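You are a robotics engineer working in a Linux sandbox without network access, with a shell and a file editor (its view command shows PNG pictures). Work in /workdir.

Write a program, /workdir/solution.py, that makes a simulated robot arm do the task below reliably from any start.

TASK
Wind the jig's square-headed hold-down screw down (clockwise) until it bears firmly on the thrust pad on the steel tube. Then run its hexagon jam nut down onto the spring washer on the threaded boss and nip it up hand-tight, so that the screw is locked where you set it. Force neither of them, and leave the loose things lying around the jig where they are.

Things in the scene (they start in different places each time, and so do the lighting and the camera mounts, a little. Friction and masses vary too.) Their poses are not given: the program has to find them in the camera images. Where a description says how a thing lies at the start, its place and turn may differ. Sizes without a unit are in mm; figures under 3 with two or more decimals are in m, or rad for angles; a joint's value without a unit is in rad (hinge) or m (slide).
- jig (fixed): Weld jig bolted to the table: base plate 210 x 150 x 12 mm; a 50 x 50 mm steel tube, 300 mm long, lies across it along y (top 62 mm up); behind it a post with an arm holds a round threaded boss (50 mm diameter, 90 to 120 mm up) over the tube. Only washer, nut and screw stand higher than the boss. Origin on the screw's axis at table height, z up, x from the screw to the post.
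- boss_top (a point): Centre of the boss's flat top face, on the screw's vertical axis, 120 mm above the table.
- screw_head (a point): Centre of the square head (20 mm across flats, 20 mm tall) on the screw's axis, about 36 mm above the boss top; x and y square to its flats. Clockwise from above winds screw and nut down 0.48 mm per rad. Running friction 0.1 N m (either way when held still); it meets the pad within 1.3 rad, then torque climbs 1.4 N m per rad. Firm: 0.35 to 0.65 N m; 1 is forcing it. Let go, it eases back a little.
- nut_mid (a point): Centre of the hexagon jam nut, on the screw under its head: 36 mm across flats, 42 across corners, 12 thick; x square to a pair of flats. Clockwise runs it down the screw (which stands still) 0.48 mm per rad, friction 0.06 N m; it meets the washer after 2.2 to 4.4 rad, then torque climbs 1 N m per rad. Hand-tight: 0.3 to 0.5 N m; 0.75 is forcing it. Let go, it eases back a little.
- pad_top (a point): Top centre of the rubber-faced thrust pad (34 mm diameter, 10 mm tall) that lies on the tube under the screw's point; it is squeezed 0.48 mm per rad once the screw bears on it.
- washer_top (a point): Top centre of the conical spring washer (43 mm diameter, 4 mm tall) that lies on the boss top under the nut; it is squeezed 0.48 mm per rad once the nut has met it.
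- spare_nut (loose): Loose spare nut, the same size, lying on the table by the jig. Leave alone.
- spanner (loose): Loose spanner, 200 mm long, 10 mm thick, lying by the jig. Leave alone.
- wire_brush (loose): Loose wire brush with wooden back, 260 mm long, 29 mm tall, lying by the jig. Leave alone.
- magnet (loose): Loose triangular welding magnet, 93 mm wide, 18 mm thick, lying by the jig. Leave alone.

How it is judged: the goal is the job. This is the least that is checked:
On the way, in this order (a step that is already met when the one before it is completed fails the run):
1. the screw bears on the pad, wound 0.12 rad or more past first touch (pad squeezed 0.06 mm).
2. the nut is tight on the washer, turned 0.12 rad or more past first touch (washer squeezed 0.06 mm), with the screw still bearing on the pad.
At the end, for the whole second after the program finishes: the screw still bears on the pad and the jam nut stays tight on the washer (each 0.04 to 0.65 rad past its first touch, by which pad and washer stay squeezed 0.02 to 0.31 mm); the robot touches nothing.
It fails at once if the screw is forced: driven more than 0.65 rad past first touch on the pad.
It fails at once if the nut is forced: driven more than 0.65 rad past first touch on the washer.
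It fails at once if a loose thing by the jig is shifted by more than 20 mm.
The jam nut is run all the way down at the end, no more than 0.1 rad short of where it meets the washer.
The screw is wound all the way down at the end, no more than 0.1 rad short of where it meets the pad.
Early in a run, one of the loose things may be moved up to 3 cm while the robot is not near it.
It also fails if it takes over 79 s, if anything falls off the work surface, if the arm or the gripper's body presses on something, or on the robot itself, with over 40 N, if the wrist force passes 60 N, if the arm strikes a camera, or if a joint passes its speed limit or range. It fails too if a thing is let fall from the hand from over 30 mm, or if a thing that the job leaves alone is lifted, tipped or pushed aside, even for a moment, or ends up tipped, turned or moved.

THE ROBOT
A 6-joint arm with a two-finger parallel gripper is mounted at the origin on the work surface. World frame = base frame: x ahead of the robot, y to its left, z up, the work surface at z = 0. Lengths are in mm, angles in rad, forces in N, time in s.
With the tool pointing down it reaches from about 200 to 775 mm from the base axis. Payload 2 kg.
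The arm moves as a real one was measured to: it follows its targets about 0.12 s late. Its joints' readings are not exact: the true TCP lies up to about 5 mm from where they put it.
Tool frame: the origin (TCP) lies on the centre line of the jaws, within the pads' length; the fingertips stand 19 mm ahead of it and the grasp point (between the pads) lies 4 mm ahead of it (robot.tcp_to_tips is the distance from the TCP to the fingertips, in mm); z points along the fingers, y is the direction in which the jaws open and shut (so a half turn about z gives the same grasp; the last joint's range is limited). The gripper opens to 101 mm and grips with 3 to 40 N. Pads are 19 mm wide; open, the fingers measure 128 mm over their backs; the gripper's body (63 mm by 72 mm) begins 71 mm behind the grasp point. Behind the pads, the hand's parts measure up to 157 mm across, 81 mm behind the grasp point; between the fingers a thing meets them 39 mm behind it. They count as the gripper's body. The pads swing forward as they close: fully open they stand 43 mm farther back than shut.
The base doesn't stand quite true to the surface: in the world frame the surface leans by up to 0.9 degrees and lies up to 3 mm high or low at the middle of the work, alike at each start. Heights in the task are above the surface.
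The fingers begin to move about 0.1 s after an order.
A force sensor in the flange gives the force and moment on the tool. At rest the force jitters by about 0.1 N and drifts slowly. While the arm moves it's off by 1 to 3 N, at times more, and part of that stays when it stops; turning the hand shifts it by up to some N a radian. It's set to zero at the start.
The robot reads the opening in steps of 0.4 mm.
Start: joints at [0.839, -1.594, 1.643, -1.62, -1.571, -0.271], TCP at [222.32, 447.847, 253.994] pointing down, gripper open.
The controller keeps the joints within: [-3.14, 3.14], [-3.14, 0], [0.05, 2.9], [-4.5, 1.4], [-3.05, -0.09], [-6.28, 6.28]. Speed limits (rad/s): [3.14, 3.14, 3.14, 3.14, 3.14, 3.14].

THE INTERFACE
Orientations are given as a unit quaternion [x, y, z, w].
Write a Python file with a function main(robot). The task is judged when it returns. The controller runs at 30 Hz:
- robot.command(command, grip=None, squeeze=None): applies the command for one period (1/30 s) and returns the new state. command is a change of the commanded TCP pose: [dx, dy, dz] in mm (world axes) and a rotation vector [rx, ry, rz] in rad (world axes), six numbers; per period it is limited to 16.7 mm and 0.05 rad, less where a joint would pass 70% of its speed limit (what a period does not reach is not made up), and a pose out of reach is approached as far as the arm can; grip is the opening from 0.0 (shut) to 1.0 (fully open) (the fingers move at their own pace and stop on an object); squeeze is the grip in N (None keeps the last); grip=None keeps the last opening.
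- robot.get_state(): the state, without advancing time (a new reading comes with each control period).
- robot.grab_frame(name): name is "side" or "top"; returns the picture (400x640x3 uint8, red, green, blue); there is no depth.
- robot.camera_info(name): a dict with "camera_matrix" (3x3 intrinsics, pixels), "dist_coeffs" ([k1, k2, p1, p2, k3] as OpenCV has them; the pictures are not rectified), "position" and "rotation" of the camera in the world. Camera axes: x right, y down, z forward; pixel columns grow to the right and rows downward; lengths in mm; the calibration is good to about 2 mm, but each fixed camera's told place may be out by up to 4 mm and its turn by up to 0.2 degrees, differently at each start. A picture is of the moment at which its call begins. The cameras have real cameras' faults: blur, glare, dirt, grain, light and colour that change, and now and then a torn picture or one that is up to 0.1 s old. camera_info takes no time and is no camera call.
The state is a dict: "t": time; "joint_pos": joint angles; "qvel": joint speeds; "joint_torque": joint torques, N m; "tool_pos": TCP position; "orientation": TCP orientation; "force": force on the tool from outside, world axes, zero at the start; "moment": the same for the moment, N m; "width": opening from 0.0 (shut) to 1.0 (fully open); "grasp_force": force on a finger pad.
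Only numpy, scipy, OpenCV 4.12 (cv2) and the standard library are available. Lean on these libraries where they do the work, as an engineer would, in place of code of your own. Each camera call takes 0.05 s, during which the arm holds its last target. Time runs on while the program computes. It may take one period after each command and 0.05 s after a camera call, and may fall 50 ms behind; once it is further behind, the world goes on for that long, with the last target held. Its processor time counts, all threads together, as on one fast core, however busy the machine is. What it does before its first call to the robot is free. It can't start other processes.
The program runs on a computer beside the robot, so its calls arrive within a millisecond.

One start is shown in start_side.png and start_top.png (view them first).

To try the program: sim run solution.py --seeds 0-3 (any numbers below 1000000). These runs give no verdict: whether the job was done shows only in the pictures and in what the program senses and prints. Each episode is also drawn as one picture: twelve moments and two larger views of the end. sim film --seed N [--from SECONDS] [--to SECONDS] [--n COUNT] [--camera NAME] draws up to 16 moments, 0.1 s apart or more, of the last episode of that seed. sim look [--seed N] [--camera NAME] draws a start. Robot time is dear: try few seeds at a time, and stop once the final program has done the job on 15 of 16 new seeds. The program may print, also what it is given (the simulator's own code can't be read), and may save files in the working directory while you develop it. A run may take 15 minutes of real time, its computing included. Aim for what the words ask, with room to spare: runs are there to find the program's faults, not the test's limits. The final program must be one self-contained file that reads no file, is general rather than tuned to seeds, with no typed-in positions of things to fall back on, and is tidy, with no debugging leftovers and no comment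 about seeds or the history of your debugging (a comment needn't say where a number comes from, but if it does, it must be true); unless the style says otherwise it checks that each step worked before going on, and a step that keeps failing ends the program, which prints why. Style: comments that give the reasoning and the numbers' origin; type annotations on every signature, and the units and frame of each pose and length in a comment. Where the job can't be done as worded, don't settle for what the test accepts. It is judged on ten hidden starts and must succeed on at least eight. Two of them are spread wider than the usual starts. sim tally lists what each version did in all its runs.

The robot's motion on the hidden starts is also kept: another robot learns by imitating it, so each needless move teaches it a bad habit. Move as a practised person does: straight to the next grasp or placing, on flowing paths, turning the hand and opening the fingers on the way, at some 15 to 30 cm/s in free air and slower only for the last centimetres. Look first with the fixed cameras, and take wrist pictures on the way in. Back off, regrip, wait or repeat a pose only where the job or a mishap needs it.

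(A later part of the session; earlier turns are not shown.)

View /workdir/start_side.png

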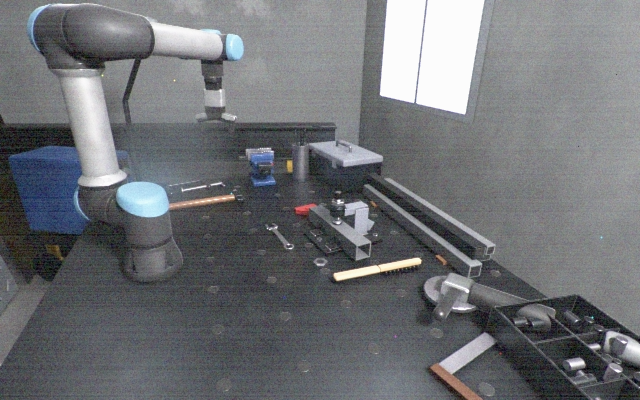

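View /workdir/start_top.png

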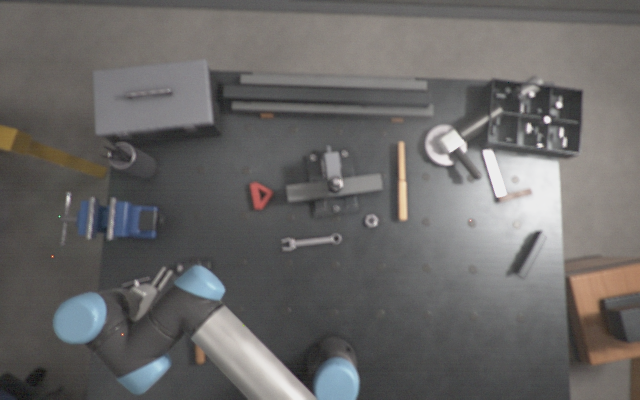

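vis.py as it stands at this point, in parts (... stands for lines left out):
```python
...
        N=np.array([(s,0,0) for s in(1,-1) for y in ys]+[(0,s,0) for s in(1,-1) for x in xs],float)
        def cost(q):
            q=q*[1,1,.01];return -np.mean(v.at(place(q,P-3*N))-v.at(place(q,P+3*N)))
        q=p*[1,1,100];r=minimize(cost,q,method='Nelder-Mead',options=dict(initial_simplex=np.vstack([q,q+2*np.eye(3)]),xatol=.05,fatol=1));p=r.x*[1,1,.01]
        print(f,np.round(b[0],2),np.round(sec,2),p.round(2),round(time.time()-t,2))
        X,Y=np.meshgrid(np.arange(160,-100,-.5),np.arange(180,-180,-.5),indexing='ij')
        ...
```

```bash
cd /workdir; cat > common.txt <<'E'
import pickle, time
class A:
    def __init__(s,r):
        s.r=r; s.s=r.get_state(); s.p=s.s['tool_pos'].copy(); s.yaw=0.; s.log=[]; s.tag=''; s.F0=np.zeros(3); s.M0=np.zeros(3)
        s.R0=Rotation.from_quat(s.s['orientation'])
    def step(s,d=(0,0,0),dy=0,w=None,sq=None):
        s.s=s.r.command([*d,0,0,dy],None if w is None else w/101,sq); s.p=s.p+d; s.yaw+=dy
        s.log.append(dict(s.s,p=s.p.copy(),yaw=s.yaw,tag=s.tag,F=s.F,M=s.M))
    @property
    def F(s): return s.s['force']-s.F0
    @property
    def M(s): return s.s['moment']-s.M0
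    def ax(s): return (Rotation.from_rotvec([0,0,s.yaw])*s.R0).as_matrix()
    def move(s,p,yaw,T,w=None):
        n=int(T*30);p0=s.p.copy();y0=s.yaw
        for i in range(1,n+1):
            u=i/n;u=u*u*(3-2*u);s.step(p0+(np.array(p)-p0)*u-s.p,y0+(yaw-y0)*u-s.yaw,w)
    def wait(s,n,**k):
        for _ in range(n): s.step(**k)
    def tare(s):
        s.wait(8);s.F0=np.mean([l['force'] for l in s.log[-4:]],0);s.M0=np.mean([l['moment'] for l in s.log[-4:]],0)
    def touch(s,maxd,v=8):
        for _ in range(int(maxd/v*30)):
            s.step((0,0,-v/30))
            if s.F[2]>4:break
        print(s.tag,'touch',s.s['tool_pos'],s.F,s.s['width']*101);s.wait(8);print('   ',s.s['tool_pos'],s.F,s.M)
def see(robot):
    v=View(robot.camera_info('top'),[robot.grab_frame('top') for _ in range(3)],.8);p=np.array(coarse(v)[0][1:])
    ys=np.r_[np.linspace(-140,-40,15),np.linspace(40,140,15)];xs=np.linspace(-18,18,8)
    P=np.array([(s*25,y,62) for s in(1,-1) for y in ys]+[(x,s*150,62) for s in(1,-1) for x in xs],float)
    N=np.array([(s,0,0) for s in(1,-1) for y in ys]+[(0,s,0) for s in(1,-1) for x in xs],float)
    def cost(q):
        q=q*[1,1,.01];return -np.mean(v.at(place(q,P-3*N))-v.at(place(q,P+3*N)))
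    q=p*[1,1,100];r=minimize(cost,q,method='Nelder-Mead',options=dict(initial_simplex=np.vstack([q,q+2*np.eye(3)]),xatol=.05,fatol=1));return r.x*[1,1,.01]
def main(robot):
    np.set_printoptions(precision=3,suppress=True,linewidth=200)
    j=see(robot);a=A(robot);print(j)
    try: exp(a,j)
    finally: pickle.dump(a.log,open('data/exp.pkl','wb'))
E
cat > e1.txt <<'E'
def exp(a,j):
    x,y=j[:2]
    a.tag='go';a.move((x,y,205),0,2.5,w=0);a.tare()
    a.tag='headtop';a.touch(35)
    z=a.s['tool_pos'][2]
    a.tag='up';a.move((x,y,z+6),0,.5);a.wait(25,w=55,sq=5)
    a.tag='spin';a.move((x,y,z+6),1.5,1.8);a.wait(10);a.move((x,y,z+6),-1.5,3.2);a.wait(10);a.move((x,y,z+6),0,1.8)
    a.tag='down';a.move((x,y,z-19),0,1);a.tare()
    a.tag='close'
    for i in range(75):
        e=a.ax()[:,1];a.step(e*np.clip((a.F@e)*.04,-.5,.5),w=0,sq=5)
    a.tag='turn5'
    for i in range(110):
        e=a.ax()[:,1];a.step(e*np.clip((a.F@e)*.04,-.5,.5),-.015)
        if abs(a.M[2])>.4:break
    a.tag='sq'
    for i in range(30):
        a.step(np.clip(a.F*.02,-.3,.3),sq=min(40,5+2*i))
    a.tag='turn40'
    for i in range(200):
        a.step(np.clip(a.F*.02,-.3,.3),-.01)
        if abs(a.M[2])>.42:break
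    a.tag='hold';a.wait(15)
    a.tag='open';a.wait(25,w=32);a.tare()
    a.tag='nuttop';a.touch(20)
    a.move(a.p+[0,0,3],a.yaw,.4);a.wait(20,w=45.5);a.tare()
    a.tag='boss';a.touch(30)
    a.move(a.p+[0,0,60],a.yaw,1)
E
mk(){ (sed '/^if __name__/,$d' vis.py; cat common.txt $1) > exp.py; }; mk e1.txt; sim run exp.py --seeds 0
cat > show.py <<'E'
import pickle,sys,numpy as np
from scipy.spatial.transform import Rotation as R
L=pickle.load(open(sys.argv[1],'rb'));n=int(sys.argv[2]);tags=sys.argv[3:]
f=lambda v,k='%6.2f':' '.join(k%x for x in v)
for l in L[::n]:
    if tags and l['tag'] not in tags: continue
    M=R.from_quat(l['orientation']).as_matrix()
    print('%5.2f %-7s'%(l['t'],l['tag']),f(l['tool_pos']),'|',f(l['p']-l['tool_pos'],'%5.2f'),'| %6.3f %6.3f |'%(l['yaw'],l['joint_pos'][5]),f(l['F']@M*[1,1,-1]),'|',f(l['M']@M*[1,1,-1],'%6.3f'),'| %5.1f %4.1f'%(l['width']*101,l['grasp_force']))
E
python show.py data/exp.pkl 4 go headtop up spin down
```

```bash
cd /workdir; python show.py data/exp.pkl 2 close turn5 sq turn40 hold open; ls pics
```

```text
seed 0: ran (35.05 s)
  peaks (forces smoothed over 0.04 s; joint_speed as a share of its limit): {'wrist_N': 13.66, 'joint_speed': 0.44}
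  printed:
    [552.5   116.345  -0.144]
    headtop touch [552.567 116.339 188.341] [-0.454 -0.4    4.721] 0.0
        [552.788 116.305 188.243] [-2.017 -0.514 10.33 ] [-0.166  0.69  -0.009]
    nuttop touch [556.458 103.617 156.879] [-1.522 -0.577  5.93 ] 31.961289682539686
        [556.566 103.645 156.611] [-3.58  -1.213 11.105] [-0.073  1.145  0.043]
    boss touch [556.459 103.65  135.873] [-1.758  0.09   4.812] 45.603303571428576
        [556.581 103.618 135.631] [-3.679 -0.525 10.883] [ 0.052  1.198 -0.008]
seed 0 drawn, picture: /workdir/pics/film_21_0.png
1 run
 0.18 go      222.32 447.86 254.02 |  0.18 -0.21 -0.07 |  0.000 -0.271 |   0.19  -0.00   0.00 |  0.004  0.003 -0.001 | 101.0  0.0
 0.32 go      223.32 446.86 253.85 |  3.21 -3.26 -0.50 |  0.000 -0.274 |  -0.53  -0.67   0.31 |  0.064  0.002  0.009 |  97.4  0.0
 0.45 go      228.30 441.80 253.02 |  7.14 -7.15 -0.99 |  0.000 -0.289 |  -0.00  -0.82  -0.06 |  0.086  0.005  0.005 |  85.0  0.0
 0.58 go      238.03 432.15 251.68 | 10.61 -10.75 -1.61 |  0.000 -0.318 |   0.12  -2.22  -1.18 |  0.084  0.026 -0.007 |  67.0  0.0
 0.72 go      251.91 418.29 249.65 | 13.61 -13.84 -2.09 |  0.000 -0.360 |   0.20  -1.20  -0.85 |  0.062  0.039 -0.013 |  44.4  0.0
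 0.85 go      269.38 400.82 247.03 | 16.11 -16.41 -2.42 |  0.000 -0.412 |  -0.24   0.12  -0.04 |  0.030  0.028  0.000 |  26.1  0.0
 0.98 go      289.80 380.41 244.06 | 18.12 -18.52 -2.79 |  0.000 -0.474 |  -0.01  -0.80  -0.90 |  0.033  0.036  0.000 |   9.0  0.0
 1.12 go      312.58 357.62 240.68 | 19.66 -20.15 -3.01 |  0.000 -0.544 |   0.46  -1.64  -0.55 |  0.046  0.007 -0.001 |   0.0  0.0
 1.25 go      337.14 333.04 237.04 | 20.70 -21.27 -3.17 |  0.000 -0.617 |  -0.26  -0.77   0.19 |  0.027 -0.008  0.006 |  -0.0  0.0
 1.38 go      362.83 307.28 233.24 | 21.28 -21.88 -3.26 |  0.000 -0.693 |   1.88  -0.71  -0.61 |  0.014  0.033 -0.013 |  -0.0  0.0
 1.52 go      389.07 280.94 229.28 | 21.39 -21.99 -3.21 |  0.000 -0.768 |   0.90  -0.74  -0.01 |  0.024 -0.003 -0.001 |  -0.0  0.0
 1.65 go      415.29 254.60 225.43 | 20.98 -21.57 -3.20 |  0.000 -0.839 |   1.50  -0.36  -0.23 | -0.019  0.024 -0.007 |  -0.0  0.0
 1.78 go      440.86 228.91 221.68 | 20.11 -20.68 -3.10 |  0.000 -0.904 |  -0.11  -2.05  -0.05 |  0.008 -0.004  0.001 |  -0.0  0.0
 1.92 go      465.20 204.42 218.04 | 18.74 -19.25 -2.87 |  0.000 -0.963 |   0.65   0.36  -0.02 | -0.023  0.007 -0.001 |  -0.0  0.0
 2.05 go      487.70 181.78 214.70 | 16.87 -17.32 -2.59 |  0.000 -1.013 |   0.44   0.73  -0.22 | -0.038 -0.013 -0.006 |  -0.0  0.0
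 2.18 go      507.73 161.55 211.69 | 14.56 -14.87 -2.21 |  0.000 -1.056 |   0.01  -1.01  -0.21 | -0.032 -0.009  0.005 |  -0.0  0.0
 2.32 go      524.78 144.37 209.16 | 11.68 -11.91 -1.78 |  0.000 -1.090 |   0.49  -0.56   0.46 | -0.048 -0.019  0.006 |  -0.0  0.0
 2.45 go      538.15 130.86 207.10 |  8.35 -8.48 -1.21 |  0.000 -1.116 |   0.63  -0.66  -0.44 | -0.043 -0.006 -0.003 |  -0.0  0.0
 2.58 go      547.28 121.59 205.72 |  4.52 -4.55 -0.61 |  0.000 -1.132 |   0.50   0.17  -0.11 | -0.065 -0.001 -0.001 |  -0.0  0.0
 2.72 go      551.62 117.18 205.05 |  0.88 -0.83 -0.05 |  0.000 -1.140 |   0.49  -0.61  -1.03 | -0.040 -0.023  0.001 |  -0.0  0.0
 2.85 go      552.41 116.44 204.98 |  0.09 -0.09  0.02 |  0.000 -1.142 |  -0.31  -0.70  -0.48 |  0.007 -0.013  0.008 |  -0.0  0.0
 2.98 headtop 552.52 116.36 204.99 | -0.02 -0.02 -0.52 |  0.000 -1.142 |   0.20   0.02   0.23 |  0.004  0.008 -0.002 |  -0.0  0.0
 3.12 headtop 552.51 116.34 204.27 | -0.01  0.00 -0.87 |  0.000 -1.142 |   0.39   0.70  -0.23 | -0.017  0.014 -0.008 |  -0.0  0.0
 3.25 headtop 552.50 116.41 203.21 | -0.00 -0.07 -0.88 |  0.000 -1.142 |   0.03   0.69   0.59 | -0.018  0.007 -0.002 |  -0.0  0.0
 3.38 headtop 552.49 116.39 202.16 |  0.01 -0.05 -0.89 |  0.000 -1.142 |  -0.04   0.22   0.31 | -0.008  0.004  0.001 |  -0.0  0.0
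 3.52 headtop 552.49 116.36 201.08 |  0.01 -0.01 -0.88 |  0.000 -1.142 |   0.22  -0.54   0.47 |  0.037  0.004  0.006 |  -0.0  0.0
 3.65 headtop 552.52 116.36 200.05 | -0.02 -0.02 -0.91 |  0.000 -1.142 |   0.07  -0.26   0.09 |  0.007  0.003 -0.004 |  -0.0  0.0
 3.78 headtop 552.49 116.36 198.96 |  0.01 -0.01 -0.89 |  0.000 -1.142 |  -0.20   0.13   0.16 |  0.003  0.005 -0.001 |  -0.0  0.0
 3.92 headtop 552.50 116.38 197.91 | -0.00 -0.03 -0.91 |  0.000 -1.142 |   0.15   0.01   0.03 |  0.004  0.010  0.004 |  -0.0  0.0
 4.05 headtop 552.49 116.37 196.85 |  0.01 -0.02 -0.91 |  0.000 -1.142 |   0.39  -0.30   0.32 |  0.020  0.026 -0.007 |  -0.0  0.0
 4.18 headtop 552.51 116.34 195.77 | -0.01  0.00 -0.90 |  0.000 -1.142 |   0.36  -0.01   0.28 |  0.008  0.020 -0.008 |  -0.0  0.0
 4.32 headtop 552.50 116.35 194.72 | -0.00 -0.01 -0.92 |  0.000 -1.142 |   0.68   0.24   0.06 | -0.009  0.020 -0.009 |  -0.0  0.0
 4.45 headtop 552.50 116.37 193.63 |  0.00 -0.02 -0.90 |  0.000 -1.142 |   0.36   0.23  -0.20 | -0.014  0.006 -0.008 |  -0.0  0.0
 4.58 headtop 552.48 116.36 192.57 |  0.02 -0.01 -0.91 |  0.000 -1.142 |   0.20   0.42   0.44 | -0.003  0.008 -0.005 |  -0.0  0.0
 4.72 headtop 552.50 116.39 191.53 | -0.00 -0.04 -0.93 |  0.000 -1.142 |   0.14   0.01   0.72 |  0.010  0.009 -0.004 |  -0.0  0.0
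 4.85 headtop 552.48 116.38 190.43 |  0.02 -0.03 -0.90 |  0.000 -1.142 |  -0.25   0.34   0.25 | -0.001 -0.004 -0.002 |  -0.0  0.0
 4.98 headtop 552.50 116.37 189.37 |  0.00 -0.02 -0.91 |  0.000 -1.142 |   0.12   0.08   0.07 |  0.008  0.006 -0.001 |  -0.0  0.0
 5.12 headtop 552.57 116.34 188.34 | -0.07  0.01 -0.94 |  0.000 -1.142 |  -0.56  -0.23   4.72 |  0.024 -0.133  0.005 |   0.0  2.2
 5.25 headtop 552.78 116.31 188.22 | -0.28  0.03 -0.82 |  0.000 -1.142 |  -1.92  -1.62  10.02 |  0.504 -0.451 -0.007 |   0.0  4.7
 5.38 headtop 552.79 116.30 188.24 | -0.29  0.04 -0.84 |  0.000 -1.142 |  -1.35  -1.56  10.33 |  0.545 -0.456 -0.009 |   0.0  4.8
 5.52 up      552.69 116.32 188.33 | -0.19  0.02  0.27 |  0.000 -1.142 |  -1.38  -1.19   6.71 |  0.365 -0.340 -0.010 |  -0.0  3.0
 5.65 up      552.48 116.36 189.25 |  0.02 -0.02  1.91 |  0.000 -1.142 |  -0.24  -0.32   0.43 |  0.009 -0.002  0.002 |  -0.0  0.0
 5.78 up      552.49 116.35 191.65 |  0.01 -0.01  1.88 |  0.000 -1.142 |  -0.02   0.43   0.26 |  0.003  0.007 -0.003 |  -0.0  0.0
 5.92 up      552.51 116.36 193.65 | -0.01 -0.01  0.60 |  0.000 -1.142 |   0.14   0.79   0.12 | -0.020 -0.001 -0.002 |  -0.0  0.0
 6.05 up      552.53 116.38 194.22 | -0.03 -0.04  0.02 |  0.000 -1.142 |   0.13   0.36   0.04 | -0.003  0.013 -0.004 |   7.0  0.0
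 6.18 up      552.50 116.39 194.28 | -0.00 -0.04 -0.03 |  0.000 -1.142 |   0.35   0.29  -0.15 | -0.010  0.012 -0.009 |  24.2  0.0
 6.32 up      552.50 116.36 194.26 |  0.00 -0.02 -0.02 |  0.000 -1.142 |   0.38   0.47  -0.29 | -0.010  0.011 -0.005 |  40.9  0.0
 6.45 up      552.50 116.36 194.28 |  0.00 -0.01 -0.04 |  0.000 -1.142 |   0.48   0.29  -0.24 | -0.012  0.011 -0.002 |  55.0  0.0
 6.58 up      552.49 116.39 194.24 |  0.01 -0.04  0.01 |  0.000 -1.142 |   0.58   0.48  -0.12 | -0.010  0.012 -0.007 |  55.0  0.0
 6.72 up      552.49 116.37 194.27 |  0.01 -0.02 -0.03 |  0.000 -1.142 |   0.22   0.21  -0.31 | -0.014  0.013 -0.005 |  55.0  0.0
 6.85 spin    552.51 116.40 194.27 | -0.01 -0.05 -0.03 |  0.023 -1.146 |   0.58   0.52  -0.23 | -0.011  0.025 -0.006 |  55.0  0.0
 6.98 spin    552.50 116.35 194.26 | -0.00 -0.00 -0.02 |  0.089 -1.180 |   0.16  -0.54   0.06 |  0.016  0.006 -0.002 |  55.0  0.0
 7.12 spin    552.48 116.38 194.22 |  0.02 -0.04  0.02 |  0.189 -1.251 |   0.54  -1.14   0.51 |  0.034  0.024 -0.005 |  55.0  0.0
 7.25 spin    552.48 116.36 194.25 |  0.02 -0.02 -0.01 |  0.317 -1.356 |  -0.42  -1.55  -1.18 |  0.037 -0.022 -0.001 |  55.0  0.0
 7.38 spin    552.48 116.37 194.24 |  0.02 -0.03  0.00 |  0.465 -1.487 |  -0.36  -2.40   0.17 |  0.081 -0.006  0.006 |  55.0  0.0
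 7.52 spin    552.50 116.36 194.28 |  0.00 -0.02 -0.04 |  0.626 -1.637 |   0.23  -3.72   0.10 |  0.130  0.011  0.005 |  55.0  0.0
 7.65 spin    552.48 116.35 194.26 |  0.02 -0.01 -0.01 |  0.792 -1.798 |  -0.11  -5.81   0.08 |  0.182  0.011  0.012 |  55.0  0.0
 7.78 spin    552.49 116.38 194.27 |  0.01 -0.03 -0.03 |  0.956 -1.963 |   1.71  -6.26  -0.45 |  0.219  0.054 -0.010 |  55.0  0.0
 7.92 spin    552.49 116.36 194.26 |  0.01 -0.02 -0.02 |  1.111 -2.126 |   2.97  -7.32   0.28 |  0.250  0.065  0.001 |  55.0  0.0
 8.05 spin    552.49 116.36 194.27 |  0.01 -0.02 -0.03 |  1.250 -2.277 |   3.06  -8.42  -0.33 |  0.287  0.095 -0.009 |  55.0  0.0
 8.18 spin    552.48 116.37 194.23 |  0.02 -0.02  0.01 |  1.365 -2.411 |   3.66  -9.87   0.28 |  0.340  0.124 -0.014 |  55.0  0.0
 8.32 spin    552.47 116.36 194.22 |  0.03 -0.02  0.02 |  1.449 -2.520 |   4.54 -10.57   0.58 |  0.358  0.158 -0.013 |  55.0  0.0
 8.45 spin    552.50 116.37 194.30 | -0.00 -0.02 -0.06 |  1.494 -2.597 |   5.41 -10.60   0.61 |  0.354  0.179 -0.025 |  55.0  0.0
 8.58 spin    552.49 116.38 194.24 |  0.01 -0.04 -0.00 |  1.500 -2.634 |   5.50 -10.47  -0.18 |  0.358  0.188 -0.024 |  55.0  0.0
 8.72 spin    552.50 116.40 194.24 |  0.00 -0.06 -0.00 |  1.500 -2.641 |   5.38 -10.97   0.14 |  0.374  0.192 -0.029 |  55.0  0.0
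 8.85 spin    552.49 116.37 194.24 |  0.01 -0.02  0.01 |  1.500 -2.642 |   5.43 -10.77  -0.07 |  0.360  0.194 -0.029 |  55.0  0.0
 8.98 spin    552.49 116.41 194.25 |  0.01 -0.07 -0.01 |  1.485 -2.639 |   5.50 -11.28   0.37 |  0.374  0.195 -0.024 |  55.0  0.0
 9.12 spin    552.50 116.36 194.26 | -0.00 -0.01 -0.02 |  1.441 -2.617 |   5.30 -11.52   0.10 |  0.377  0.184 -0.026 |  55.0  0.0
 9.25 spin    552.50 116.37 194.24 |  0.00 -0.02 -0.00 |  1.371 -2.569 |   4.87 -10.75   0.62 |  0.364  0.167 -0.025 |  55.0  0.0
 9.38 spin    552.51 116.37 194.26 | -0.01 -0.02 -0.02 |  1.278 -2.495 |   4.15 -10.00  -0.35 |  0.331  0.144 -0.019 |  55.0  0.0
 9.52 spin    552.50 116.37 194.27 | -0.00 -0.02 -0.02 |  1.164 -2.398 |   3.52 -10.10  -0.35 |  0.328  0.118 -0.006 |  55.0  0.0
 9.65 spin    552.51 116.34 194.25 | -0.01  0.00 -0.01 |  1.031 -2.281 |   1.66  -9.83   0.53 |  0.334  0.090  0.001 |  55.0  0.0
 9.78 spin    552.49 116.34 194.25 |  0.01  0.00 -0.01 |  0.883 -2.146 |   1.58  -8.61   0.07 |  0.291  0.056  0.008 |  55.0  0.0
 9.92 spin    552.51 116.36 194.25 | -0.01 -0.01 -0.01 |  0.722 -1.995 |   1.17  -7.03   0.48 |  0.251  0.029  0.007 |  55.0  0.0
10.05 spin    552.47 116.38 194.26 |  0.03 -0.03 -0.01 |  0.551 -1.833 |   1.67  -5.70   0.06 |  0.195  0.042 -0.000 |  55.0  0.0
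10.18 spin    552.49 116.37 194.27 |  0.01 -0.03 -0.03 |  0.372 -1.660 |   0.32  -4.51  -0.10 |  0.151 -0.004  0.009 |  55.0  0.0
10.32 spin    552.50 116.36 194.25 |  0.00 -0.02 -0.00 |  0.187 -1.480 |  -0.95  -2.89   0.26 |  0.100 -0.009  0.015 |  55.0  0.0
10.45 spin    552.48 116.37 194.27 |  0.02 -0.03 -0.03 |  0.000 -1.295 |   0.77  -1.62  -0.50 |  0.047  0.016  0.001 |  55.0  0.0
10.58 spin    552.51 116.34 194.27 | -0.01  0.01 -0.02 | -0.187 -1.108 |   0.22   0.61   0.50 | -0.014  0.017 -0.005 |  55.0  0.0
10.72 spin    552.48 116.33 194.25 |  0.02  0.01 -0.01 | -0.372 -0.922 |   0.48   2.23   1.82 | -0.056  0.030 -0.012 |  55.0  0.0
10.85 spin    552.49 116.37 194.26 |  0.01 -0.03 -0.02 | -0.551 -0.739 |   1.51   3.22  -0.29 | -0.092  0.075 -0.024 |  55.0  0.0
10.98 spin    552.49 116.36 194.23 |  0.01 -0.01  0.01 | -0.722 -0.561 |   3.20   5.10  -0.29 | -0.164  0.097 -0.042 |  55.0  0.0
11.12 spin    552.50 116.37 194.27 | -0.00 -0.02 -0.02 | -0.883 -0.391 |   3.24   5.82  -0.49 | -0.194  0.122 -0.044 |  55.0  0.0
11.25 spin    552.48 116.37 194.24 |  0.02 -0.03  0.00 | -1.031 -0.233 |   5.38   5.75   0.22 | -0.200  0.178 -0.063 |  55.0  0.0
11.38 spin    552.50 116.37 194.28 | -0.00 -0.02 -0.04 | -1.164 -0.088 |   6.55   6.21   0.28 | -0.195  0.231 -0.072 |  55.0  0.0
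11.52 spin    552.50 116.36 194.26 | -0.00 -0.01 -0.02 | -1.278  0.041 |   8.08   6.62  -0.28 | -0.218  0.275 -0.090 |  55.0  0.0
11.65 spin    552.48 116.35 194.23 |  0.02 -0.01  0.01 | -1.371  0.151 |   9.32   6.57   0.75 | -0.225  0.306 -0.099 |  55.0  0.0
11.78 spin    552.48 116.36 194.26 |  0.02 -0.02 -0.02 | -1.441  0.240 |  10.73   6.54  -0.08 | -0.215  0.345 -0.105 |  55.0  0.0
11.92 spin    552.50 116.41 194.26 |  0.00 -0.06 -0.01 | -1.485  0.305 |  11.46   5.89   0.25 | -0.200  0.368 -0.120 |  55.0  0.0
12.05 spin    552.48 116.38 194.27 |  0.02 -0.04 -0.02 | -1.500  0.344 |  10.63   6.54  -0.63 | -0.229  0.363 -0.114 |  55.0  0.0
12.18 spin    552.47 116.40 194.26 |  0.03 -0.06 -0.02 | -1.500  0.356 |  10.95   6.15  -0.22 | -0.219  0.371 -0.111 |  55.0  0.0
12.32 spin    552.48 116.36 194.23 |  0.02 -0.01  0.01 | -1.500  0.358 |  10.86   6.08  -0.32 | -0.208  0.363 -0.105 |  55.0  0.0
12.45 spin    552.50 116.37 194.26 | -0.00 -0.02 -0.01 | -1.494  0.358 |  10.68   6.21  -0.02 | -0.206  0.360 -0.108 |  55.0  0.0
12.58 spin    552.49 116.38 194.27 |  0.01 -0.04 -0.03 | -1.449  0.342 |  11.06   5.63  -0.07 | -0.197  0.376 -0.116 |  55.0  0.0
12.72 spin    552.50 116.37 194.28 |  0.00 -0.03 -0.04 | -1.365  0.289 |  10.19   6.33  -0.37 | -0.204  0.349 -0.107 |  55.0  0.0
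12.85 spin    552.50 116.36 194.28 | -0.00 -0.01 -0.04 | -1.250  0.200 |   9.08   6.68   0.39 | -0.221  0.317 -0.103 |  55.0  0.0
12.98 spin    552.50 116.38 194.28 |  0.00 -0.03 -0.04 | -1.111  0.081 |   8.61   6.92   0.16 | -0.218  0.291 -0.089 |  55.0  0.0
13.12 spin    552.50 116.34 194.24 | -0.00  0.01 -0.00 | -0.956 -0.060 |   6.56   5.92   0.28 | -0.210  0.226 -0.082 |  55.0  0.0
13.25 spin    552.47 116.38 194.25 |  0.03 -0.04 -0.01 | -0.792 -0.216 |   5.38   5.93  -0.52 | -0.211  0.168 -0.057 |  55.0  0.0
13.38 spin    552.49 116.39 194.28 |  0.01 -0.04 -0.03 | -0.626 -0.381 |   4.67   5.40  -0.60 | -0.174  0.152 -0.050 |  55.0  0.0
13.52 spin    552.50 116.38 194.27 |  0.00 -0.03 -0.02 | -0.465 -0.545 |   3.27   3.45   0.28 | -0.139  0.111 -0.041 |  55.0  0.0
13.65 spin    552.52 116.37 194.27 | -0.02 -0.03 -0.03 | -0.317 -0.703 |   1.47   3.44  -0.72 | -0.131  0.052 -0.029 |  55.0  0.0
13.78 spin    552.50 116.35 194.25 | -0.00 -0.01 -0.01 | -0.189 -0.847 |   1.53   2.43   0.66 | -0.081  0.057 -0.021 |  55.0  0.0
13.92 spin    552.49 116.40 194.26 |  0.01 -0.06 -0.02 | -0.089 -0.969 |  -0.39   1.49  -0.26 | -0.058  0.002 -0.001 |  55.0  0.0
14.05 spin    552.51 116.38 194.24 | -0.01 -0.03 -0.00 | -0.023 -1.063 |   0.87   0.33   0.06 | -0.022  0.019 -0.003 |  55.0  0.0
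14.18 spin    552.50 116.36 194.27 |  0.00 -0.01 -0.02 |  0.000 -1.120 |   0.14   0.53   0.60 | -0.009  0.005  0.003 |  55.0  0.0
14.32 down    552.50 116.34 194.06 | -0.00  0.01 -1.03 |  0.000 -1.139 |   0.08  -0.17   0.53 |  0.006 -0.001  0.003 |  55.0  0.0
14.45 down    552.51 116.39 192.39 | -0.01 -0.04 -2.53 |  0.000 -1.142 |  -0.22   0.24   0.39 | -0.010 -0.005 -0.001 |  55.0  0.0
14.58 down    552.51 116.37 189.02 | -0.01 -0.02 -3.58 |  0.000 -1.142 |   0.23   0.36  -0.15 | -0.013 -0.004  0.001 |  55.0  0.0
14.72 down    552.50 116.38 184.53 |  0.00 -0.03 -4.03 |  0.000 -1.142 |   0.05   0.03   0.51 |  0.016  0.022 -0.003 |  55.0  0.0
14.85 down    552.52 116.35 179.67 | -0.02 -0.01 -3.94 |  0.000 -1.142 |  -0.07   0.29   0.36 | -0.003  0.007 -0.004 |  55.0  0.0
14.98 down    552.50 116.35 175.09 |  0.00 -0.01 -3.25 |  0.000 -1.142 |   0.21  -0.36   0.18 |  0.006  0.011 -0.005 |  55.0  0.0
15.12 down    552.44 116.37 171.44 |  0.06 -0.03 -1.88 |  0.000 -1.142 |   0.01  -0.18   0.83 |  0.011  0.008 -0.003 |  55.0  0.0
15.25 down    552.48 116.36 169.62 |  0.02 -0.01 -0.37 |  0.000 -1.142 |   0.01   0.19   0.96 | -0.002  0.002  0.002 |  55.0  0.0
15.38 down    552.48 116.37 169.28 |  0.02 -0.03 -0.04 |  0.000 -1.142 |  -0.44   0.19   0.66 | -0.002 -0.006  0.006 |  55.0  0.0
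```

```text
15.52 close   552.50 116.36 169.29 | -0.00 -0.02 -0.04 |  0.000 -1.142 |  -0.24  -0.00  -0.01 |  0.005 -0.001  0.002 |  55.0  0.0
15.58 close   552.48 116.38 169.27 |  0.02 -0.04 -0.03 |  0.000 -1.142 |   0.14   0.20  -0.24 | -0.010  0.001 -0.004 |  51.8  0.0
15.65 close   552.50 116.35 169.26 |  0.02 -0.01 -0.01 |  0.000 -1.142 |   0.00   0.39  -0.25 | -0.011  0.002  0.001 |  43.7  0.0
15.72 close   552.51 116.38 169.28 |  0.05 -0.06 -0.03 |  0.000 -1.142 |   0.27   0.30  -0.18 | -0.008  0.009  0.003 |  35.1  0.0
15.78 close   552.52 116.37 169.25 |  0.05 -0.06 -0.00 |  0.000 -1.142 |   0.31   0.36  -0.20 | -0.006  0.006 -0.002 |  26.5  0.0
15.85 close   552.59 116.35 169.40 | -0.04 -0.03 -0.16 |  0.000 -1.142 |  -0.14  -0.72   1.73 |  0.204 -0.090  0.049 |  25.3  7.0
15.92 close   552.55 116.36 169.36 | -0.04 -0.02 -0.12 |  0.000 -1.142 |  -0.34  -0.63   1.51 |  0.188 -0.085  0.035 |  25.3  6.9
15.98 close   552.55 116.36 169.39 | -0.09 -0.00 -0.14 |  0.000 -1.142 |   0.13  -0.43   1.32 |  0.129 -0.069  0.017 |  25.3  6.7
16.05 close   552.52 116.38 169.35 | -0.08  0.00 -0.11 |  0.000 -1.142 |  -0.12  -0.43   1.18 |  0.069 -0.048 -0.003 |  25.3  6.5
16.12 close   552.51 116.41 169.38 | -0.10 -0.02 -0.14 |  0.000 -1.142 |   0.11  -0.13   1.09 |  0.017 -0.028 -0.009 |  25.3  6.5
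16.18 close   552.53 116.38 169.43 | -0.12  0.01 -0.18 |  0.000 -1.142 |   0.02  -0.13   1.07 | -0.007 -0.006  0.002 |  25.3  6.5
16.25 close   552.50 116.41 169.41 | -0.10 -0.01 -0.17 |  0.000 -1.142 |   0.20   0.05   0.99 | -0.024  0.012 -0.002 |  25.3  6.5
16.32 close   552.48 116.40 169.37 | -0.09 -0.00 -0.12 |  0.000 -1.142 |   0.21  -0.23   1.08 | -0.035  0.017  0.005 |  25.3  6.5
16.38 close   552.47 116.40 169.38 | -0.08  0.00 -0.14 |  0.000 -1.142 |   0.17  -0.07   1.23 | -0.035  0.019 -0.000 |  25.3  6.5
16.45 close   552.47 116.43 169.38 | -0.08 -0.03 -0.14 |  0.000 -1.142 |   0.27   0.03   0.91 | -0.058  0.036  0.000 |  25.3  6.5
16.52 close   552.48 116.43 169.39 | -0.09 -0.03 -0.15 |  0.000 -1.142 |   0.29  -0.09   1.24 | -0.050  0.031 -0.003 |  25.3  6.5
16.58 close   552.48 116.42 169.39 | -0.09 -0.02 -0.15 |  0.000 -1.142 |   0.34   0.04   1.16 | -0.048  0.032 -0.003 |  25.3  6.5
16.65 close   552.49 116.44 169.40 | -0.10 -0.04 -0.16 |  0.000 -1.142 |   0.30  -0.01   1.08 | -0.046  0.032 -0.010 |  25.3  6.5
16.72 close   552.49 116.43 169.41 | -0.10 -0.03 -0.17 |  0.000 -1.142 |   0.48  -0.10   1.23 | -0.042  0.039 -0.002 |  25.3  6.5
16.78 close   552.48 116.43 169.41 | -0.10 -0.02 -0.17 |  0.000 -1.142 |   0.17   0.03   1.05 | -0.047  0.037  0.001 |  25.3  6.5
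16.85 close   552.48 116.41 169.40 | -0.09 -0.00 -0.16 |  0.000 -1.142 |   0.45  -0.08   1.07 | -0.062  0.036  0.002 |  25.3  6.5
16.92 close   552.46 116.41 169.37 | -0.07 -0.01 -0.13 |  0.000 -1.142 |   0.32   0.07   1.09 | -0.060  0.047  0.003 |  25.3  6.5
16.98 close   552.48 116.44 169.40 | -0.08 -0.05 -0.16 |  0.000 -1.142 |   0.53   0.26   1.30 | -0.051  0.036 -0.001 |  25.3  6.5
17.05 close   552.47 116.43 169.38 | -0.06 -0.04 -0.14 |  0.000 -1.142 |   0.22   0.13   1.05 | -0.031  0.032 -0.003 |  25.3  6.5
17.12 close   552.48 116.40 169.39 | -0.06 -0.01 -0.15 |  0.000 -1.142 |   0.33   0.05   1.17 | -0.016  0.031 -0.005 |  25.3  6.5
17.18 close   552.48 116.42 169.38 | -0.06 -0.03 -0.13 |  0.000 -1.142 |   0.18  -0.06   1.10 | -0.013  0.017 -0.005 |  25.3  6.5
17.25 close   552.50 116.38 169.41 | -0.09  0.01 -0.17 |  0.000 -1.142 |   0.22  -0.49   1.08 | -0.006  0.014 -0.005 |  25.3  6.5
17.32 close   552.45 116.44 169.37 | -0.06 -0.04 -0.13 |  0.000 -1.142 |   0.21   0.21   1.03 | -0.018  0.020 -0.005 |  25.3  6.5
17.38 close   552.50 116.40 169.41 | -0.10 -0.01 -0.17 |  0.000 -1.142 |   0.27   0.28   1.15 | -0.046  0.029 -0.001 |  25.3  6.5
17.45 close   552.45 116.42 169.36 | -0.03 -0.04 -0.12 |  0.000 -1.142 |   0.22  -0.07   1.22 | -0.029  0.018  0.002 |  25.3  6.5
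17.52 close   552.50 116.42 169.38 | -0.09 -0.03 -0.14 |  0.000 -1.142 |   0.14  -0.12   1.16 | -0.015  0.023 -0.008 |  25.3  6.5
17.58 close   552.48 116.41 169.36 | -0.07 -0.02 -0.11 |  0.000 -1.142 |   0.08  -0.12   1.09 | -0.019  0.013 -0.006 |  25.3  6.5
17.65 close   552.50 116.39 169.44 | -0.09 -0.00 -0.19 |  0.000 -1.142 |  -0.04   0.02   0.75 | -0.028  0.014  0.002 |  25.3  6.5
17.72 close   552.48 116.40 169.38 | -0.08 -0.00 -0.14 |  0.000 -1.142 |   0.37  -0.40   0.76 | -0.025  0.014 -0.007 |  25.3  6.5
17.78 close   552.47 116.42 169.37 | -0.08 -0.02 -0.13 |  0.000 -1.142 |   0.09   0.04   0.93 | -0.040  0.014 -0.006 |  25.3  6.5
17.85 close   552.47 116.46 169.39 | -0.09 -0.06 -0.14 |  0.000 -1.142 |   0.22  -0.12   0.52 | -0.056  0.024  0.009 |  25.3  6.5
17.92 close   552.48 116.43 169.42 | -0.10 -0.02 -0.18 |  0.000 -1.142 |   0.20  -0.02   0.97 | -0.061  0.026 -0.008 |  25.3  6.5
17.98 turn5   552.46 116.43 169.38 | -0.09 -0.02 -0.14 | -0.015 -1.142 |   0.25  -0.01   0.80 | -0.070  0.047  0.002 |  25.3  6.5
18.05 turn5   552.47 116.40 169.37 | -0.09  0.00 -0.13 | -0.045 -1.133 |   0.81   0.70   1.13 | -0.163  0.082  0.077 |  25.3  7.3
18.12 turn5   552.51 116.41 169.41 | -0.09 -0.04 -0.16 | -0.075 -1.112 |   1.29   1.37   0.19 | -0.333  0.108  0.105 |  25.3  7.6
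18.18 turn5   552.55 116.36 169.36 | -0.03 -0.04 -0.11 | -0.105 -1.085 |   0.54   1.53  -0.81 | -0.426  0.116  0.112 |  25.3  7.6
18.25 turn5   552.61 116.26 169.36 |  0.02 -0.01 -0.11 | -0.135 -1.056 |   0.15   1.64  -0.42 | -0.478  0.102  0.107 |  25.3  7.6
18.32 turn5   552.73 116.23 169.35 |  0.05 -0.08 -0.11 | -0.165 -1.026 |   0.50   2.91  -0.30 | -0.532  0.086  0.114 |  25.3  7.6
18.38 turn5   552.84 116.15 169.35 |  0.12 -0.14 -0.11 | -0.195 -0.997 |   1.78   2.62   0.57 | -0.424  0.117  0.098 |  25.3  7.6
18.45 turn5   552.95 116.07 169.33 |  0.15 -0.16 -0.08 | -0.225 -0.967 |   1.07   1.93   0.46 | -0.269  0.117  0.099 |  25.3  7.6
18.52 turn5   553.08 115.98 169.30 |  0.15 -0.18 -0.06 | -0.255 -0.937 |   1.17   1.92   0.39 | -0.156  0.121  0.097 |  25.3  7.6
18.58 turn5   553.17 115.90 169.29 |  0.15 -0.18 -0.04 | -0.285 -0.907 |   1.64   1.77   0.26 | -0.063  0.122  0.090 |  25.3  7.5
18.65 turn5   553.24 115.84 169.26 |  0.16 -0.19 -0.02 | -0.315 -0.877 |   1.89   1.12  -0.55 |  0.007  0.123  0.089 |  25.3  7.5
18.72 turn5   553.32 115.79 169.26 |  0.13 -0.20 -0.02 | -0.345 -0.848 |   1.27   1.63  -0.23 |  0.005  0.103  0.103 |  25.3  7.5
18.78 turn5   553.40 115.70 169.28 |  0.15 -0.22 -0.03 | -0.375 -0.818 |   2.49   1.96   0.04 | -0.029  0.156  0.082 |  25.3  7.5
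18.85 turn5   553.48 115.62 169.24 |  0.16 -0.23 -0.00 | -0.405 -0.788 |   2.08   2.66  -0.61 | -0.031  0.148  0.086 |  25.3  7.5
18.92 turn5   553.56 115.56 169.26 |  0.23 -0.34 -0.02 | -0.435 -0.758 |   2.69   3.06  -0.38 |  0.016  0.165  0.081 |  25.3  7.5
18.98 turn5   553.64 115.45 169.27 |  0.28 -0.41 -0.02 | -0.465 -0.728 |   2.20   2.47  -0.96 |  0.171  0.152  0.085 |  25.3  7.5
19.05 turn5   553.75 115.30 169.21 |  0.29 -0.42  0.04 | -0.495 -0.698 |   2.85   2.76  -0.53 |  0.302  0.172  0.069 |  25.3  7.5
19.12 turn5   553.85 115.22 169.22 |  0.28 -0.48  0.02 | -0.525 -0.669 |   2.92   1.15   0.32 |  0.489  0.154  0.068 |  25.3  7.5
19.18 turn5   553.92 115.09 169.17 |  0.28 -0.44  0.07 | -0.555 -0.639 |   2.07   0.81  -0.30 |  0.579  0.119  0.068 |  25.3  7.5
19.25 turn5   553.99 115.00 169.20 |  0.24 -0.40  0.04 | -0.585 -0.609 |   2.90   1.19  -0.31 |  0.583  0.143  0.063 |  25.3  7.5
19.32 turn5   554.03 114.94 169.18 |  0.24 -0.42  0.06 | -0.615 -0.579 |   2.41   1.87  -1.01 |  0.542  0.104  0.066 |  25.3  7.5
19.38 turn5   554.08 114.88 169.17 |  0.26 -0.49  0.08 | -0.645 -0.549 |   2.86   1.86  -1.40 |  0.517  0.112  0.060 |  25.3  7.5
19.45 turn5   554.12 114.77 169.15 |  0.29 -0.52  0.09 | -0.675 -0.520 |   3.59   1.83  -0.71 |  0.543  0.144  0.054 |  25.3  7.4
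19.52 turn5   554.21 114.64 169.13 |  0.26 -0.51  0.11 | -0.705 -0.490 |   4.12   2.18  -0.42 |  0.609  0.158  0.049 |  25.3  7.4
19.58 turn5   554.25 114.56 169.14 |  0.27 -0.56  0.11 | -0.735 -0.460 |   4.88   1.90  -1.04 |  0.665  0.161  0.040 |  25.3  7.4
19.65 turn5   554.28 114.47 169.12 |  0.28 -0.59  0.12 | -0.765 -0.430 |   4.18   1.49  -0.34 |  0.708  0.144  0.203 |  25.3  8.4
19.72 turn5   554.34 114.34 169.14 |  0.27 -0.58  0.10 | -0.795 -0.401 |   3.70   2.20  -0.68 |  0.724  0.114  0.208 |  25.3  8.4
19.78 turn5   554.37 114.23 169.16 |  0.28 -0.62  0.08 | -0.825 -0.371 |   4.27   2.37  -0.71 |  0.732  0.004  0.239 |  25.3  8.4
19.85 turn5   554.37 114.03 169.15 |  0.33 -0.60  0.09 | -0.855 -0.341 |   2.38   2.56  -0.42 |  0.684 -0.445  0.229 |  25.7  8.2
19.92 turn5   554.30 113.90 169.14 |  0.45 -0.65  0.10 | -0.885 -0.311 |   2.08   2.75   0.98 |  0.736 -0.821  0.237 |  25.7  8.2
19.98 turn5   554.25 113.71 169.09 |  0.55 -0.65  0.15 | -0.915 -0.282 |   0.79   2.43   1.51 |  0.834 -1.259  0.245 |  26.1  8.1
20.05 turn5   554.32 113.60 169.07 |  0.50 -0.69  0.17 | -0.945 -0.252 |   2.23   1.83  -0.46 |  0.889 -0.829  0.243 |  26.1  8.3
20.12 turn5   554.28 113.47 169.06 |  0.56 -0.66  0.18 | -0.975 -0.222 |   1.64   1.63   0.12 |  0.958 -1.087  0.217 |  26.5  8.3
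20.18 turn5   554.28 113.36 169.03 |  0.58 -0.71  0.21 | -1.005 -0.193 |   1.91   2.18  -0.21 |  0.930 -1.088  0.219 |  26.5  8.3
20.25 turn5   554.29 113.27 169.01 |  0.59 -0.79  0.24 | -1.035 -0.163 |   2.05   2.03  -0.92 |  0.954 -1.095  0.218 |  26.9  8.3
20.32 turn5   554.28 113.14 168.99 |  0.60 -0.84  0.26 | -1.065 -0.133 |   2.69   2.03  -0.13 |  1.019 -1.154  0.215 |  26.9  8.4
20.38 turn5   554.28 113.00 168.96 |  0.61 -0.85  0.29 | -1.095 -0.103 |   2.57   2.31  -0.60 |  1.058 -1.210  0.199 |  27.3  8.4
20.45 turn5   554.28 112.86 168.95 |  0.62 -0.87  0.29 | -1.125 -0.074 |   2.57   1.34  -0.95 |  1.137 -1.273  0.180 |  27.3  8.4
20.52 turn5   554.25 112.77 168.93 |  0.64 -0.88  0.31 | -1.155 -0.044 |   2.22   1.59  -0.42 |  1.186 -1.320  0.176 |  27.3  8.4
20.58 turn5   554.26 112.63 168.94 |  0.63 -0.87  0.31 | -1.185 -0.014 |   3.05   0.99  -0.36 |  1.213 -1.326  0.159 |  27.3  8.4
20.65 turn5   554.27 112.58 168.95 |  0.61 -0.90  0.29 | -1.215  0.016 |   3.41   1.67  -1.02 |  1.185 -1.326  0.140 |  27.7  8.4
20.72 turn5   554.27 112.46 168.94 |  0.59 -0.90  0.30 | -1.245  0.045 |   3.31   1.36  -0.96 |  1.183 -1.302  0.140 |  27.7  8.4
20.78 turn5   554.27 112.40 168.95 |  0.58 -0.94  0.30 | -1.275  0.075 |   2.54   1.71  -0.61 |  1.168 -1.300  0.146 |  27.7  8.4
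20.85 turn5   554.30 112.29 168.97 |  0.53 -0.97  0.27 | -1.305  0.105 |   3.61   2.17  -0.15 |  1.134 -1.283  0.134 |  27.7  8.1
20.92 turn5   554.29 112.18 168.99 |  0.51 -1.01  0.26 | -1.335  0.135 |   3.14   1.79  -1.80 |  1.148 -1.297  0.109 |  27.7  7.6
20.98 turn5   554.26 112.04 168.99 |  0.51 -0.98  0.25 | -1.365  0.165 |   3.92   2.05  -0.28 |  1.189 -1.296  0.059 |  27.7  6.7
21.05 turn5   554.25 111.95 169.00 |  0.49 -1.00  0.25 | -1.395  0.194 |   3.91   1.90  -0.72 |  1.173 -1.297  0.018 |  27.7  5.5
21.12 turn5   554.25 111.83 168.99 |  0.45 -1.01  0.25 | -1.425  0.224 |   4.64   1.26  -0.78 |  1.186 -1.237 -0.019 |  27.7  4.6
21.18 turn5   554.24 111.72 169.01 |  0.43 -0.98  0.23 | -1.455  0.254 |   4.56   1.41   0.01 |  1.189 -1.269 -0.015 |  27.3  4.6
21.25 turn5   554.26 111.61 169.03 |  0.39 -0.96  0.21 | -1.485  0.284 |   5.80   1.45  -0.03 |  1.167 -1.159 -0.026 |  27.3  4.6
21.32 turn5   554.23 111.53 169.07 |  0.39 -0.92  0.17 | -1.515  0.314 |   4.64   0.83  -0.73 |  1.137 -1.143 -0.034 |  26.9  4.6
21.38 turn5   554.26 111.41 169.11 |  0.33 -0.89  0.13 | -1.545  0.343 |   6.10   1.74  -0.01 |  1.041 -1.025 -0.045 |  26.9  4.5
21.45 turn5   554.27 111.33 169.14 |  0.28 -0.89  0.10 | -1.575  0.373 |   6.24   1.50  -0.70 |  0.998 -0.974 -0.040 |  26.5  4.5
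21.52 turn5   554.30 111.20 169.16 |  0.20 -0.85  0.08 | -1.605  0.403 |   7.01   1.96  -0.55 |  0.938 -0.881 -0.058 |  26.1  4.5
21.58 turn5   554.26 111.12 169.17 |  0.19 -0.87  0.07 | -1.635  0.433 |   7.40   1.95  -0.52 |  0.903 -0.813 -0.073 |  26.1  4.5
21.65 sq      554.26 111.00 169.20 |  0.27 -0.92  0.04 | -1.650  0.463 |   7.44   1.43  -0.18 |  0.889 -0.801 -0.077 |  25.7  4.5
21.72 sq      554.28 110.87 169.22 |  0.48 -0.99  0.01 | -1.650  0.484 |   7.90   2.13   0.21 |  0.790 -0.776 -0.050 |  24.9  7.8
21.78 sq      554.50 110.62 169.32 |  0.49 -0.95 -0.08 | -1.650  0.492 |   7.94   1.54   1.34 |  0.754 -0.861 -0.132 |  24.6  9.7
21.85 sq      554.68 110.48 169.37 |  0.54 -1.02 -0.07 | -1.650  0.495 |   6.97   1.90   2.87 |  0.714 -1.231 -0.127 |  24.2 12.9
21.92 sq      554.81 110.36 169.39 |  0.60 -1.10  0.03 | -1.650  0.495 |   5.22   2.12   3.81 |  0.747 -1.701 -0.136 |  23.8 16.1
21.98 sq      554.89 110.33 169.45 |  0.64 -1.24  0.13 | -1.650  0.495 |   3.88   1.84   3.51 |  0.846 -2.083 -0.150 |  23.4 19.2
22.05 sq      554.96 110.25 169.54 |  0.66 -1.30  0.16 | -1.650  0.495 |   3.00   1.46   3.14 |  0.980 -2.353 -0.145 |  23.4 22.4
22.12 sq      555.00 110.18 169.58 |  0.69 -1.34  0.24 | -1.650  0.495 |   2.75   1.09   2.38 |  1.121 -2.545 -0.157 |  23.0 25.6
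22.18 sq      554.99 110.12 169.66 |  0.77 -1.36  0.25 | -1.650  0.495 |   2.11   0.71   1.68 |  1.237 -2.691 -0.157 |  23.0 28.8
22.25 sq      555.05 110.07 169.74 |  0.77 -1.38  0.24 | -1.650  0.494 |   1.71   0.65   1.25 |  1.339 -2.795 -0.158 |  22.6 30.9
22.32 sq      555.05 110.09 169.71 |  0.81 -1.45  0.31 | -1.650  0.494 |   1.48   0.10   1.01 |  1.429 -2.852 -0.164 |  22.6 30.8
22.38 sq      555.09 110.04 169.70 |  0.83 -1.43  0.35 | -1.650  0.494 |   1.43   0.03   0.60 |  1.483 -2.928 -0.161 |  22.6 30.9
22.45 sq      555.10 110.01 169.73 |  0.86 -1.42  0.35 | -1.650  0.494 |   1.16  -0.12   0.49 |  1.495 -2.990 -0.166 |  22.6 30.9
22.52 sq      555.11 110.02 169.72 |  0.89 -1.46  0.37 | -1.650  0.494 |   0.73  -0.29   0.40 |  1.501 -3.058 -0.165 |  22.6 30.9
22.58 sq      555.12 110.02 169.76 |  0.91 -1.47  0.35 | -1.650  0.494 |   0.82  -0.16   0.17 |  1.495 -3.110 -0.173 |  22.6 30.9
22.65 turn40  555.15 110.01 169.76 |  0.91 -1.47  0.36 | -1.660  0.494 |   0.71   0.14   0.32 |  1.486 -3.161 -0.168 |  22.6 30.8
22.72 turn40  555.17 109.98 169.72 |  0.91 -1.46  0.40 | -1.680  0.500 |   1.37   0.58  -0.07 |  1.334 -3.074 -0.146 |  22.6 30.8
22.78 turn40  555.22 109.84 169.77 |  0.89 -1.37  0.35 | -1.700  0.514 |   2.23   1.65   0.27 |  0.990 -2.806 -0.173 |  22.2 31.5
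22.85 turn40  555.31 109.70 169.81 |  0.85 -1.31  0.32 | -1.720  0.532 |   2.73   2.21   0.94 |  0.691 -2.628 -0.156 |  21.8 31.4
22.92 turn40  555.40 109.50 169.86 |  0.81 -1.23  0.31 | -1.740  0.551 |   3.02   3.11   1.34 |  0.505 -2.473 -0.134 |  21.8 31.8
22.98 turn40  555.47 109.36 169.93 |  0.77 -1.27  0.28 | -1.760  0.571 |   3.40   3.87   0.93 |  0.367 -2.341 -0.101 |  21.4 32.0
23.05 turn40  555.55 109.15 169.98 |  0.72 -1.26  0.27 | -1.780  0.591 |   4.14   4.65   1.48 |  0.257 -2.203 -0.087 |  21.0 32.1
23.12 turn40  555.57 108.94 169.98 |  0.75 -1.30  0.32 | -1.800  0.610 |   5.04   3.84   0.63 |  0.231 -2.042 -0.069 |  20.7 31.9
23.18 turn40  555.69 108.71 170.07 |  0.70 -1.30  0.24 | -1.820  0.630 |   3.56   3.51  -0.40 |  0.343 -2.242  0.041 |  20.3 31.9
23.25 turn40  555.73 108.51 170.11 |  0.69 -1.30  0.21 | -1.840  0.649 |   4.66   3.36   0.75 |  0.325 -2.142  0.039 |  20.3 32.1
23.32 turn40  555.81 108.29 170.10 |  0.67 -1.31  0.23 | -1.860  0.669 |   5.14   2.76   0.54 |  0.304 -2.058  0.029 |  19.9 32.7
23.38 turn40  555.87 108.05 170.15 |  0.69 -1.28  0.20 | -1.880  0.689 |   5.59   3.54   0.63 |  0.228 -1.993  0.052 |  19.5 32.7
23.45 turn40  555.99 107.84 170.21 |  0.65 -1.31  0.17 | -1.900  0.708 |   4.79   3.36   0.91 |  0.254 -2.164  0.120 |  19.5 32.8
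23.52 turn40  556.01 107.64 170.19 |  0.68 -1.33  0.23 | -1.920  0.728 |   4.82   2.96   1.04 |  0.202 -2.126  0.081 |  19.1 33.4
23.58 turn40  556.05 107.44 170.20 |  0.72 -1.37  0.26 | -1.940  0.747 |   6.65   3.21   0.53 |  0.155 -2.104  0.128 |  19.1 33.4
23.65 turn40  556.10 107.24 170.25 |  0.73 -1.45  0.21 | -1.960  0.767 |   4.82   4.53   0.88 |  0.071 -2.484  0.221 |  18.7 33.5
23.72 turn40  556.11 107.04 170.25 |  0.70 -1.49  0.26 | -1.980  0.786 |   4.36   4.04   1.10 |  0.037 -2.584  0.166 |  18.7 33.7
23.78 turn40  556.06 106.90 170.21 |  0.74 -1.58  0.33 | -2.000  0.806 |   3.82   3.10   1.01 |  0.004 -2.905  0.230 |  18.7 33.7
23.85 turn40  556.04 106.71 170.25 |  0.77 -1.59  0.32 | -2.020  0.825 |   3.77   2.88   0.14 |  0.045 -2.929  0.249 |  18.7 34.0
23.92 turn40  556.02 106.51 170.28 |  0.79 -1.58  0.30 | -2.040  0.845 |   3.41   3.50   0.05 | -0.056 -3.083  0.266 |  18.7 34.1
23.98 turn40  555.97 106.39 170.24 |  0.81 -1.65  0.34 | -2.060  0.865 |   3.62   3.74   0.40 | -0.164 -3.088  0.211 |  18.7 34.1
24.05 turn40  555.97 106.21 170.24 |  0.77 -1.66  0.34 | -2.080  0.884 |   3.13   3.41  -0.45 | -0.202 -3.203  0.296 |  18.7 34.3
24.12 turn40  555.89 106.09 170.26 |  0.81 -1.73  0.32 | -2.100  0.904 |   2.48   3.60   1.26 | -0.352 -3.435  0.329 |  18.7 34.3
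24.18 turn40  555.81 105.91 170.28 |  0.82 -1.71  0.36 | -2.120  0.924 |   2.67   4.10   1.36 | -0.403 -3.538  0.342 |  18.7 34.3
24.25 turn40  555.75 105.75 170.25 |  0.82 -1.73  0.44 | -2.140  0.943 |   2.77   3.21   0.97 | -0.377 -3.542  0.368 |  18.7 34.6
24.32 turn40  555.67 105.67 170.27 |  0.84 -1.82  0.45 | -2.160  0.963 |   2.37   4.66   0.76 | -0.504 -3.673  0.384 |  18.7 34.6
24.38 turn40  555.56 105.54 170.29 |  0.86 -1.86  0.46 | -2.180  0.982 |   2.33   4.54   0.45 | -0.497 -3.771  0.397 |  18.7 34.7
24.45 hold    555.48 105.40 170.30 |  0.88 -1.81  0.46 | -2.190  1.002 |   2.14   5.11  -0.12 | -0.571 -3.821  0.410 |  18.7 34.8
24.52 hold    555.40 105.34 170.30 |  0.96 -1.75  0.45 | -2.190  1.016 |   1.29   4.67  -0.02 | -0.585 -3.930  0.411 |  18.7 34.8
24.58 hold    555.35 105.30 170.32 |  1.02 -1.71  0.44 | -2.190  1.022 |   1.10   3.96   0.09 | -0.599 -3.951  0.413 |  18.7 34.8
24.65 hold    555.33 105.29 170.29 |  1.04 -1.70  0.47 | -2.190  1.024 |   0.78   4.41   0.23 | -0.604 -3.962  0.414 |  18.7 34.8
24.72 hold    555.33 105.32 170.30 |  1.03 -1.73  0.46 | -2.190  1.024 |   0.80   4.48  -0.08 | -0.623 -3.968  0.406 |  18.7 34.8
24.78 hold    555.34 105.31 170.31 |  1.02 -1.72  0.45 | -2.190  1.024 |   0.60   4.57   0.01 | -0.628 -3.966  0.413 |  18.7 34.8
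24.85 hold    555.33 105.31 170.31 |  1.04 -1.72  0.44 | -2.190  1.025 |   0.75   4.52   0.06 | -0.621 -3.963  0.405 |  18.7 34.8
24.92 hold    555.33 105.30 170.32 |  1.03 -1.71  0.44 | -2.190  1.025 |   0.71   4.45   0.11 | -0.623 -3.971  0.411 |  18.7 34.8
24.98 open    555.32 105.31 170.31 |  1.04 -1.72  0.45 | -2.190  1.025 |   0.73   4.35   0.16 | -0.628 -3.971  0.406 |  18.7 34.8
25.05 open    555.57 104.83 170.27 |  0.80 -1.23  0.49 | -2.190  1.025 |  14.78   2.67  -0.37 | -0.066  0.491 -0.140 |  21.8  0.0
25.12 open    556.31 103.77 170.73 |  0.06 -0.18  0.03 | -2.190  1.025 |  15.07   2.76  -0.46 | -0.087  0.521 -0.147 |  30.0  0.0
25.18 open    556.33 103.69 170.80 |  0.03 -0.10 -0.04 | -2.190  1.025 |  14.81   2.64  -0.89 | -0.094  0.504 -0.151 |  32.0  0.0
25.25 open    556.35 103.64 170.77 |  0.02 -0.05 -0.01 | -2.190  1.025 |  14.99   2.61  -0.93 | -0.094  0.513 -0.145 |  32.0  0.0
25.32 open    556.35 103.63 170.76 |  0.02 -0.04 -0.00 | -2.190  1.025 |  14.79   2.53  -0.86 | -0.101  0.507 -0.145 |  32.0  0.0
25.38 open    556.34 103.63 170.76 |  0.02 -0.04  0.00 | -2.190  1.025 |  14.76   2.55  -1.08 | -0.094  0.503 -0.146 |  32.0  0.0
25.45 open    556.37 103.61 170.82 | -0.01 -0.02 -0.06 | -2.190  1.025 |  14.80   2.55  -0.79 | -0.094  0.501 -0.148 |  32.0  0.0
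25.52 open    556.33 103.62 170.75 |  0.03 -0.03  0.01 | -2.190  1.025 |  14.57   2.47  -0.96 | -0.098  0.502 -0.147 |  32.0  0.0
25.58 open    556.39 103.61 170.82 | -0.02 -0.02 -0.06 | -2.190  1.025 |  14.76   2.38  -1.06 | -0.093  0.499 -0.144 |  32.0  0.0
25.65 open    556.34 103.59 170.74 |  0.02 -0.00  0.02 | -2.190  1.025 |  14.85   2.54  -0.81 | -0.100  0.506 -0.144 |  32.0  0.0
25.72 open    556.35 103.62 170.79 |  0.01 -0.03 -0.03 | -2.190  1.025 |  14.43   2.66  -0.98 | -0.090  0.506 -0.143 |  32.0  0.0
25.78 open    556.37 103.62 170.80 | -0.01 -0.02 -0.04 | -2.190  1.025 |  14.69   2.33  -0.76 | -0.101  0.505 -0.146 |  32.0  0.0
25.85 open    556.36 103.62 170.81 |  0.00 -0.03 -0.05 | -2.190  1.025 |  14.79   2.67  -0.85 | -0.097  0.507 -0.142 |  32.0  0.0
25.92 open    556.37 103.63 170.78 | -0.00 -0.04 -0.03 | -2.190  1.025 |  14.70   2.56  -0.92 | -0.094  0.508 -0.146 |  32.0  0.0
25.98 open    556.35 103.63 170.77 |  0.01 -0.04 -0.02 | -2.190  1.025 |  14.67   2.54  -0.65 | -0.099  0.502 -0.142 |  32.0  0.0
film_21_0.png
look_2.png
```

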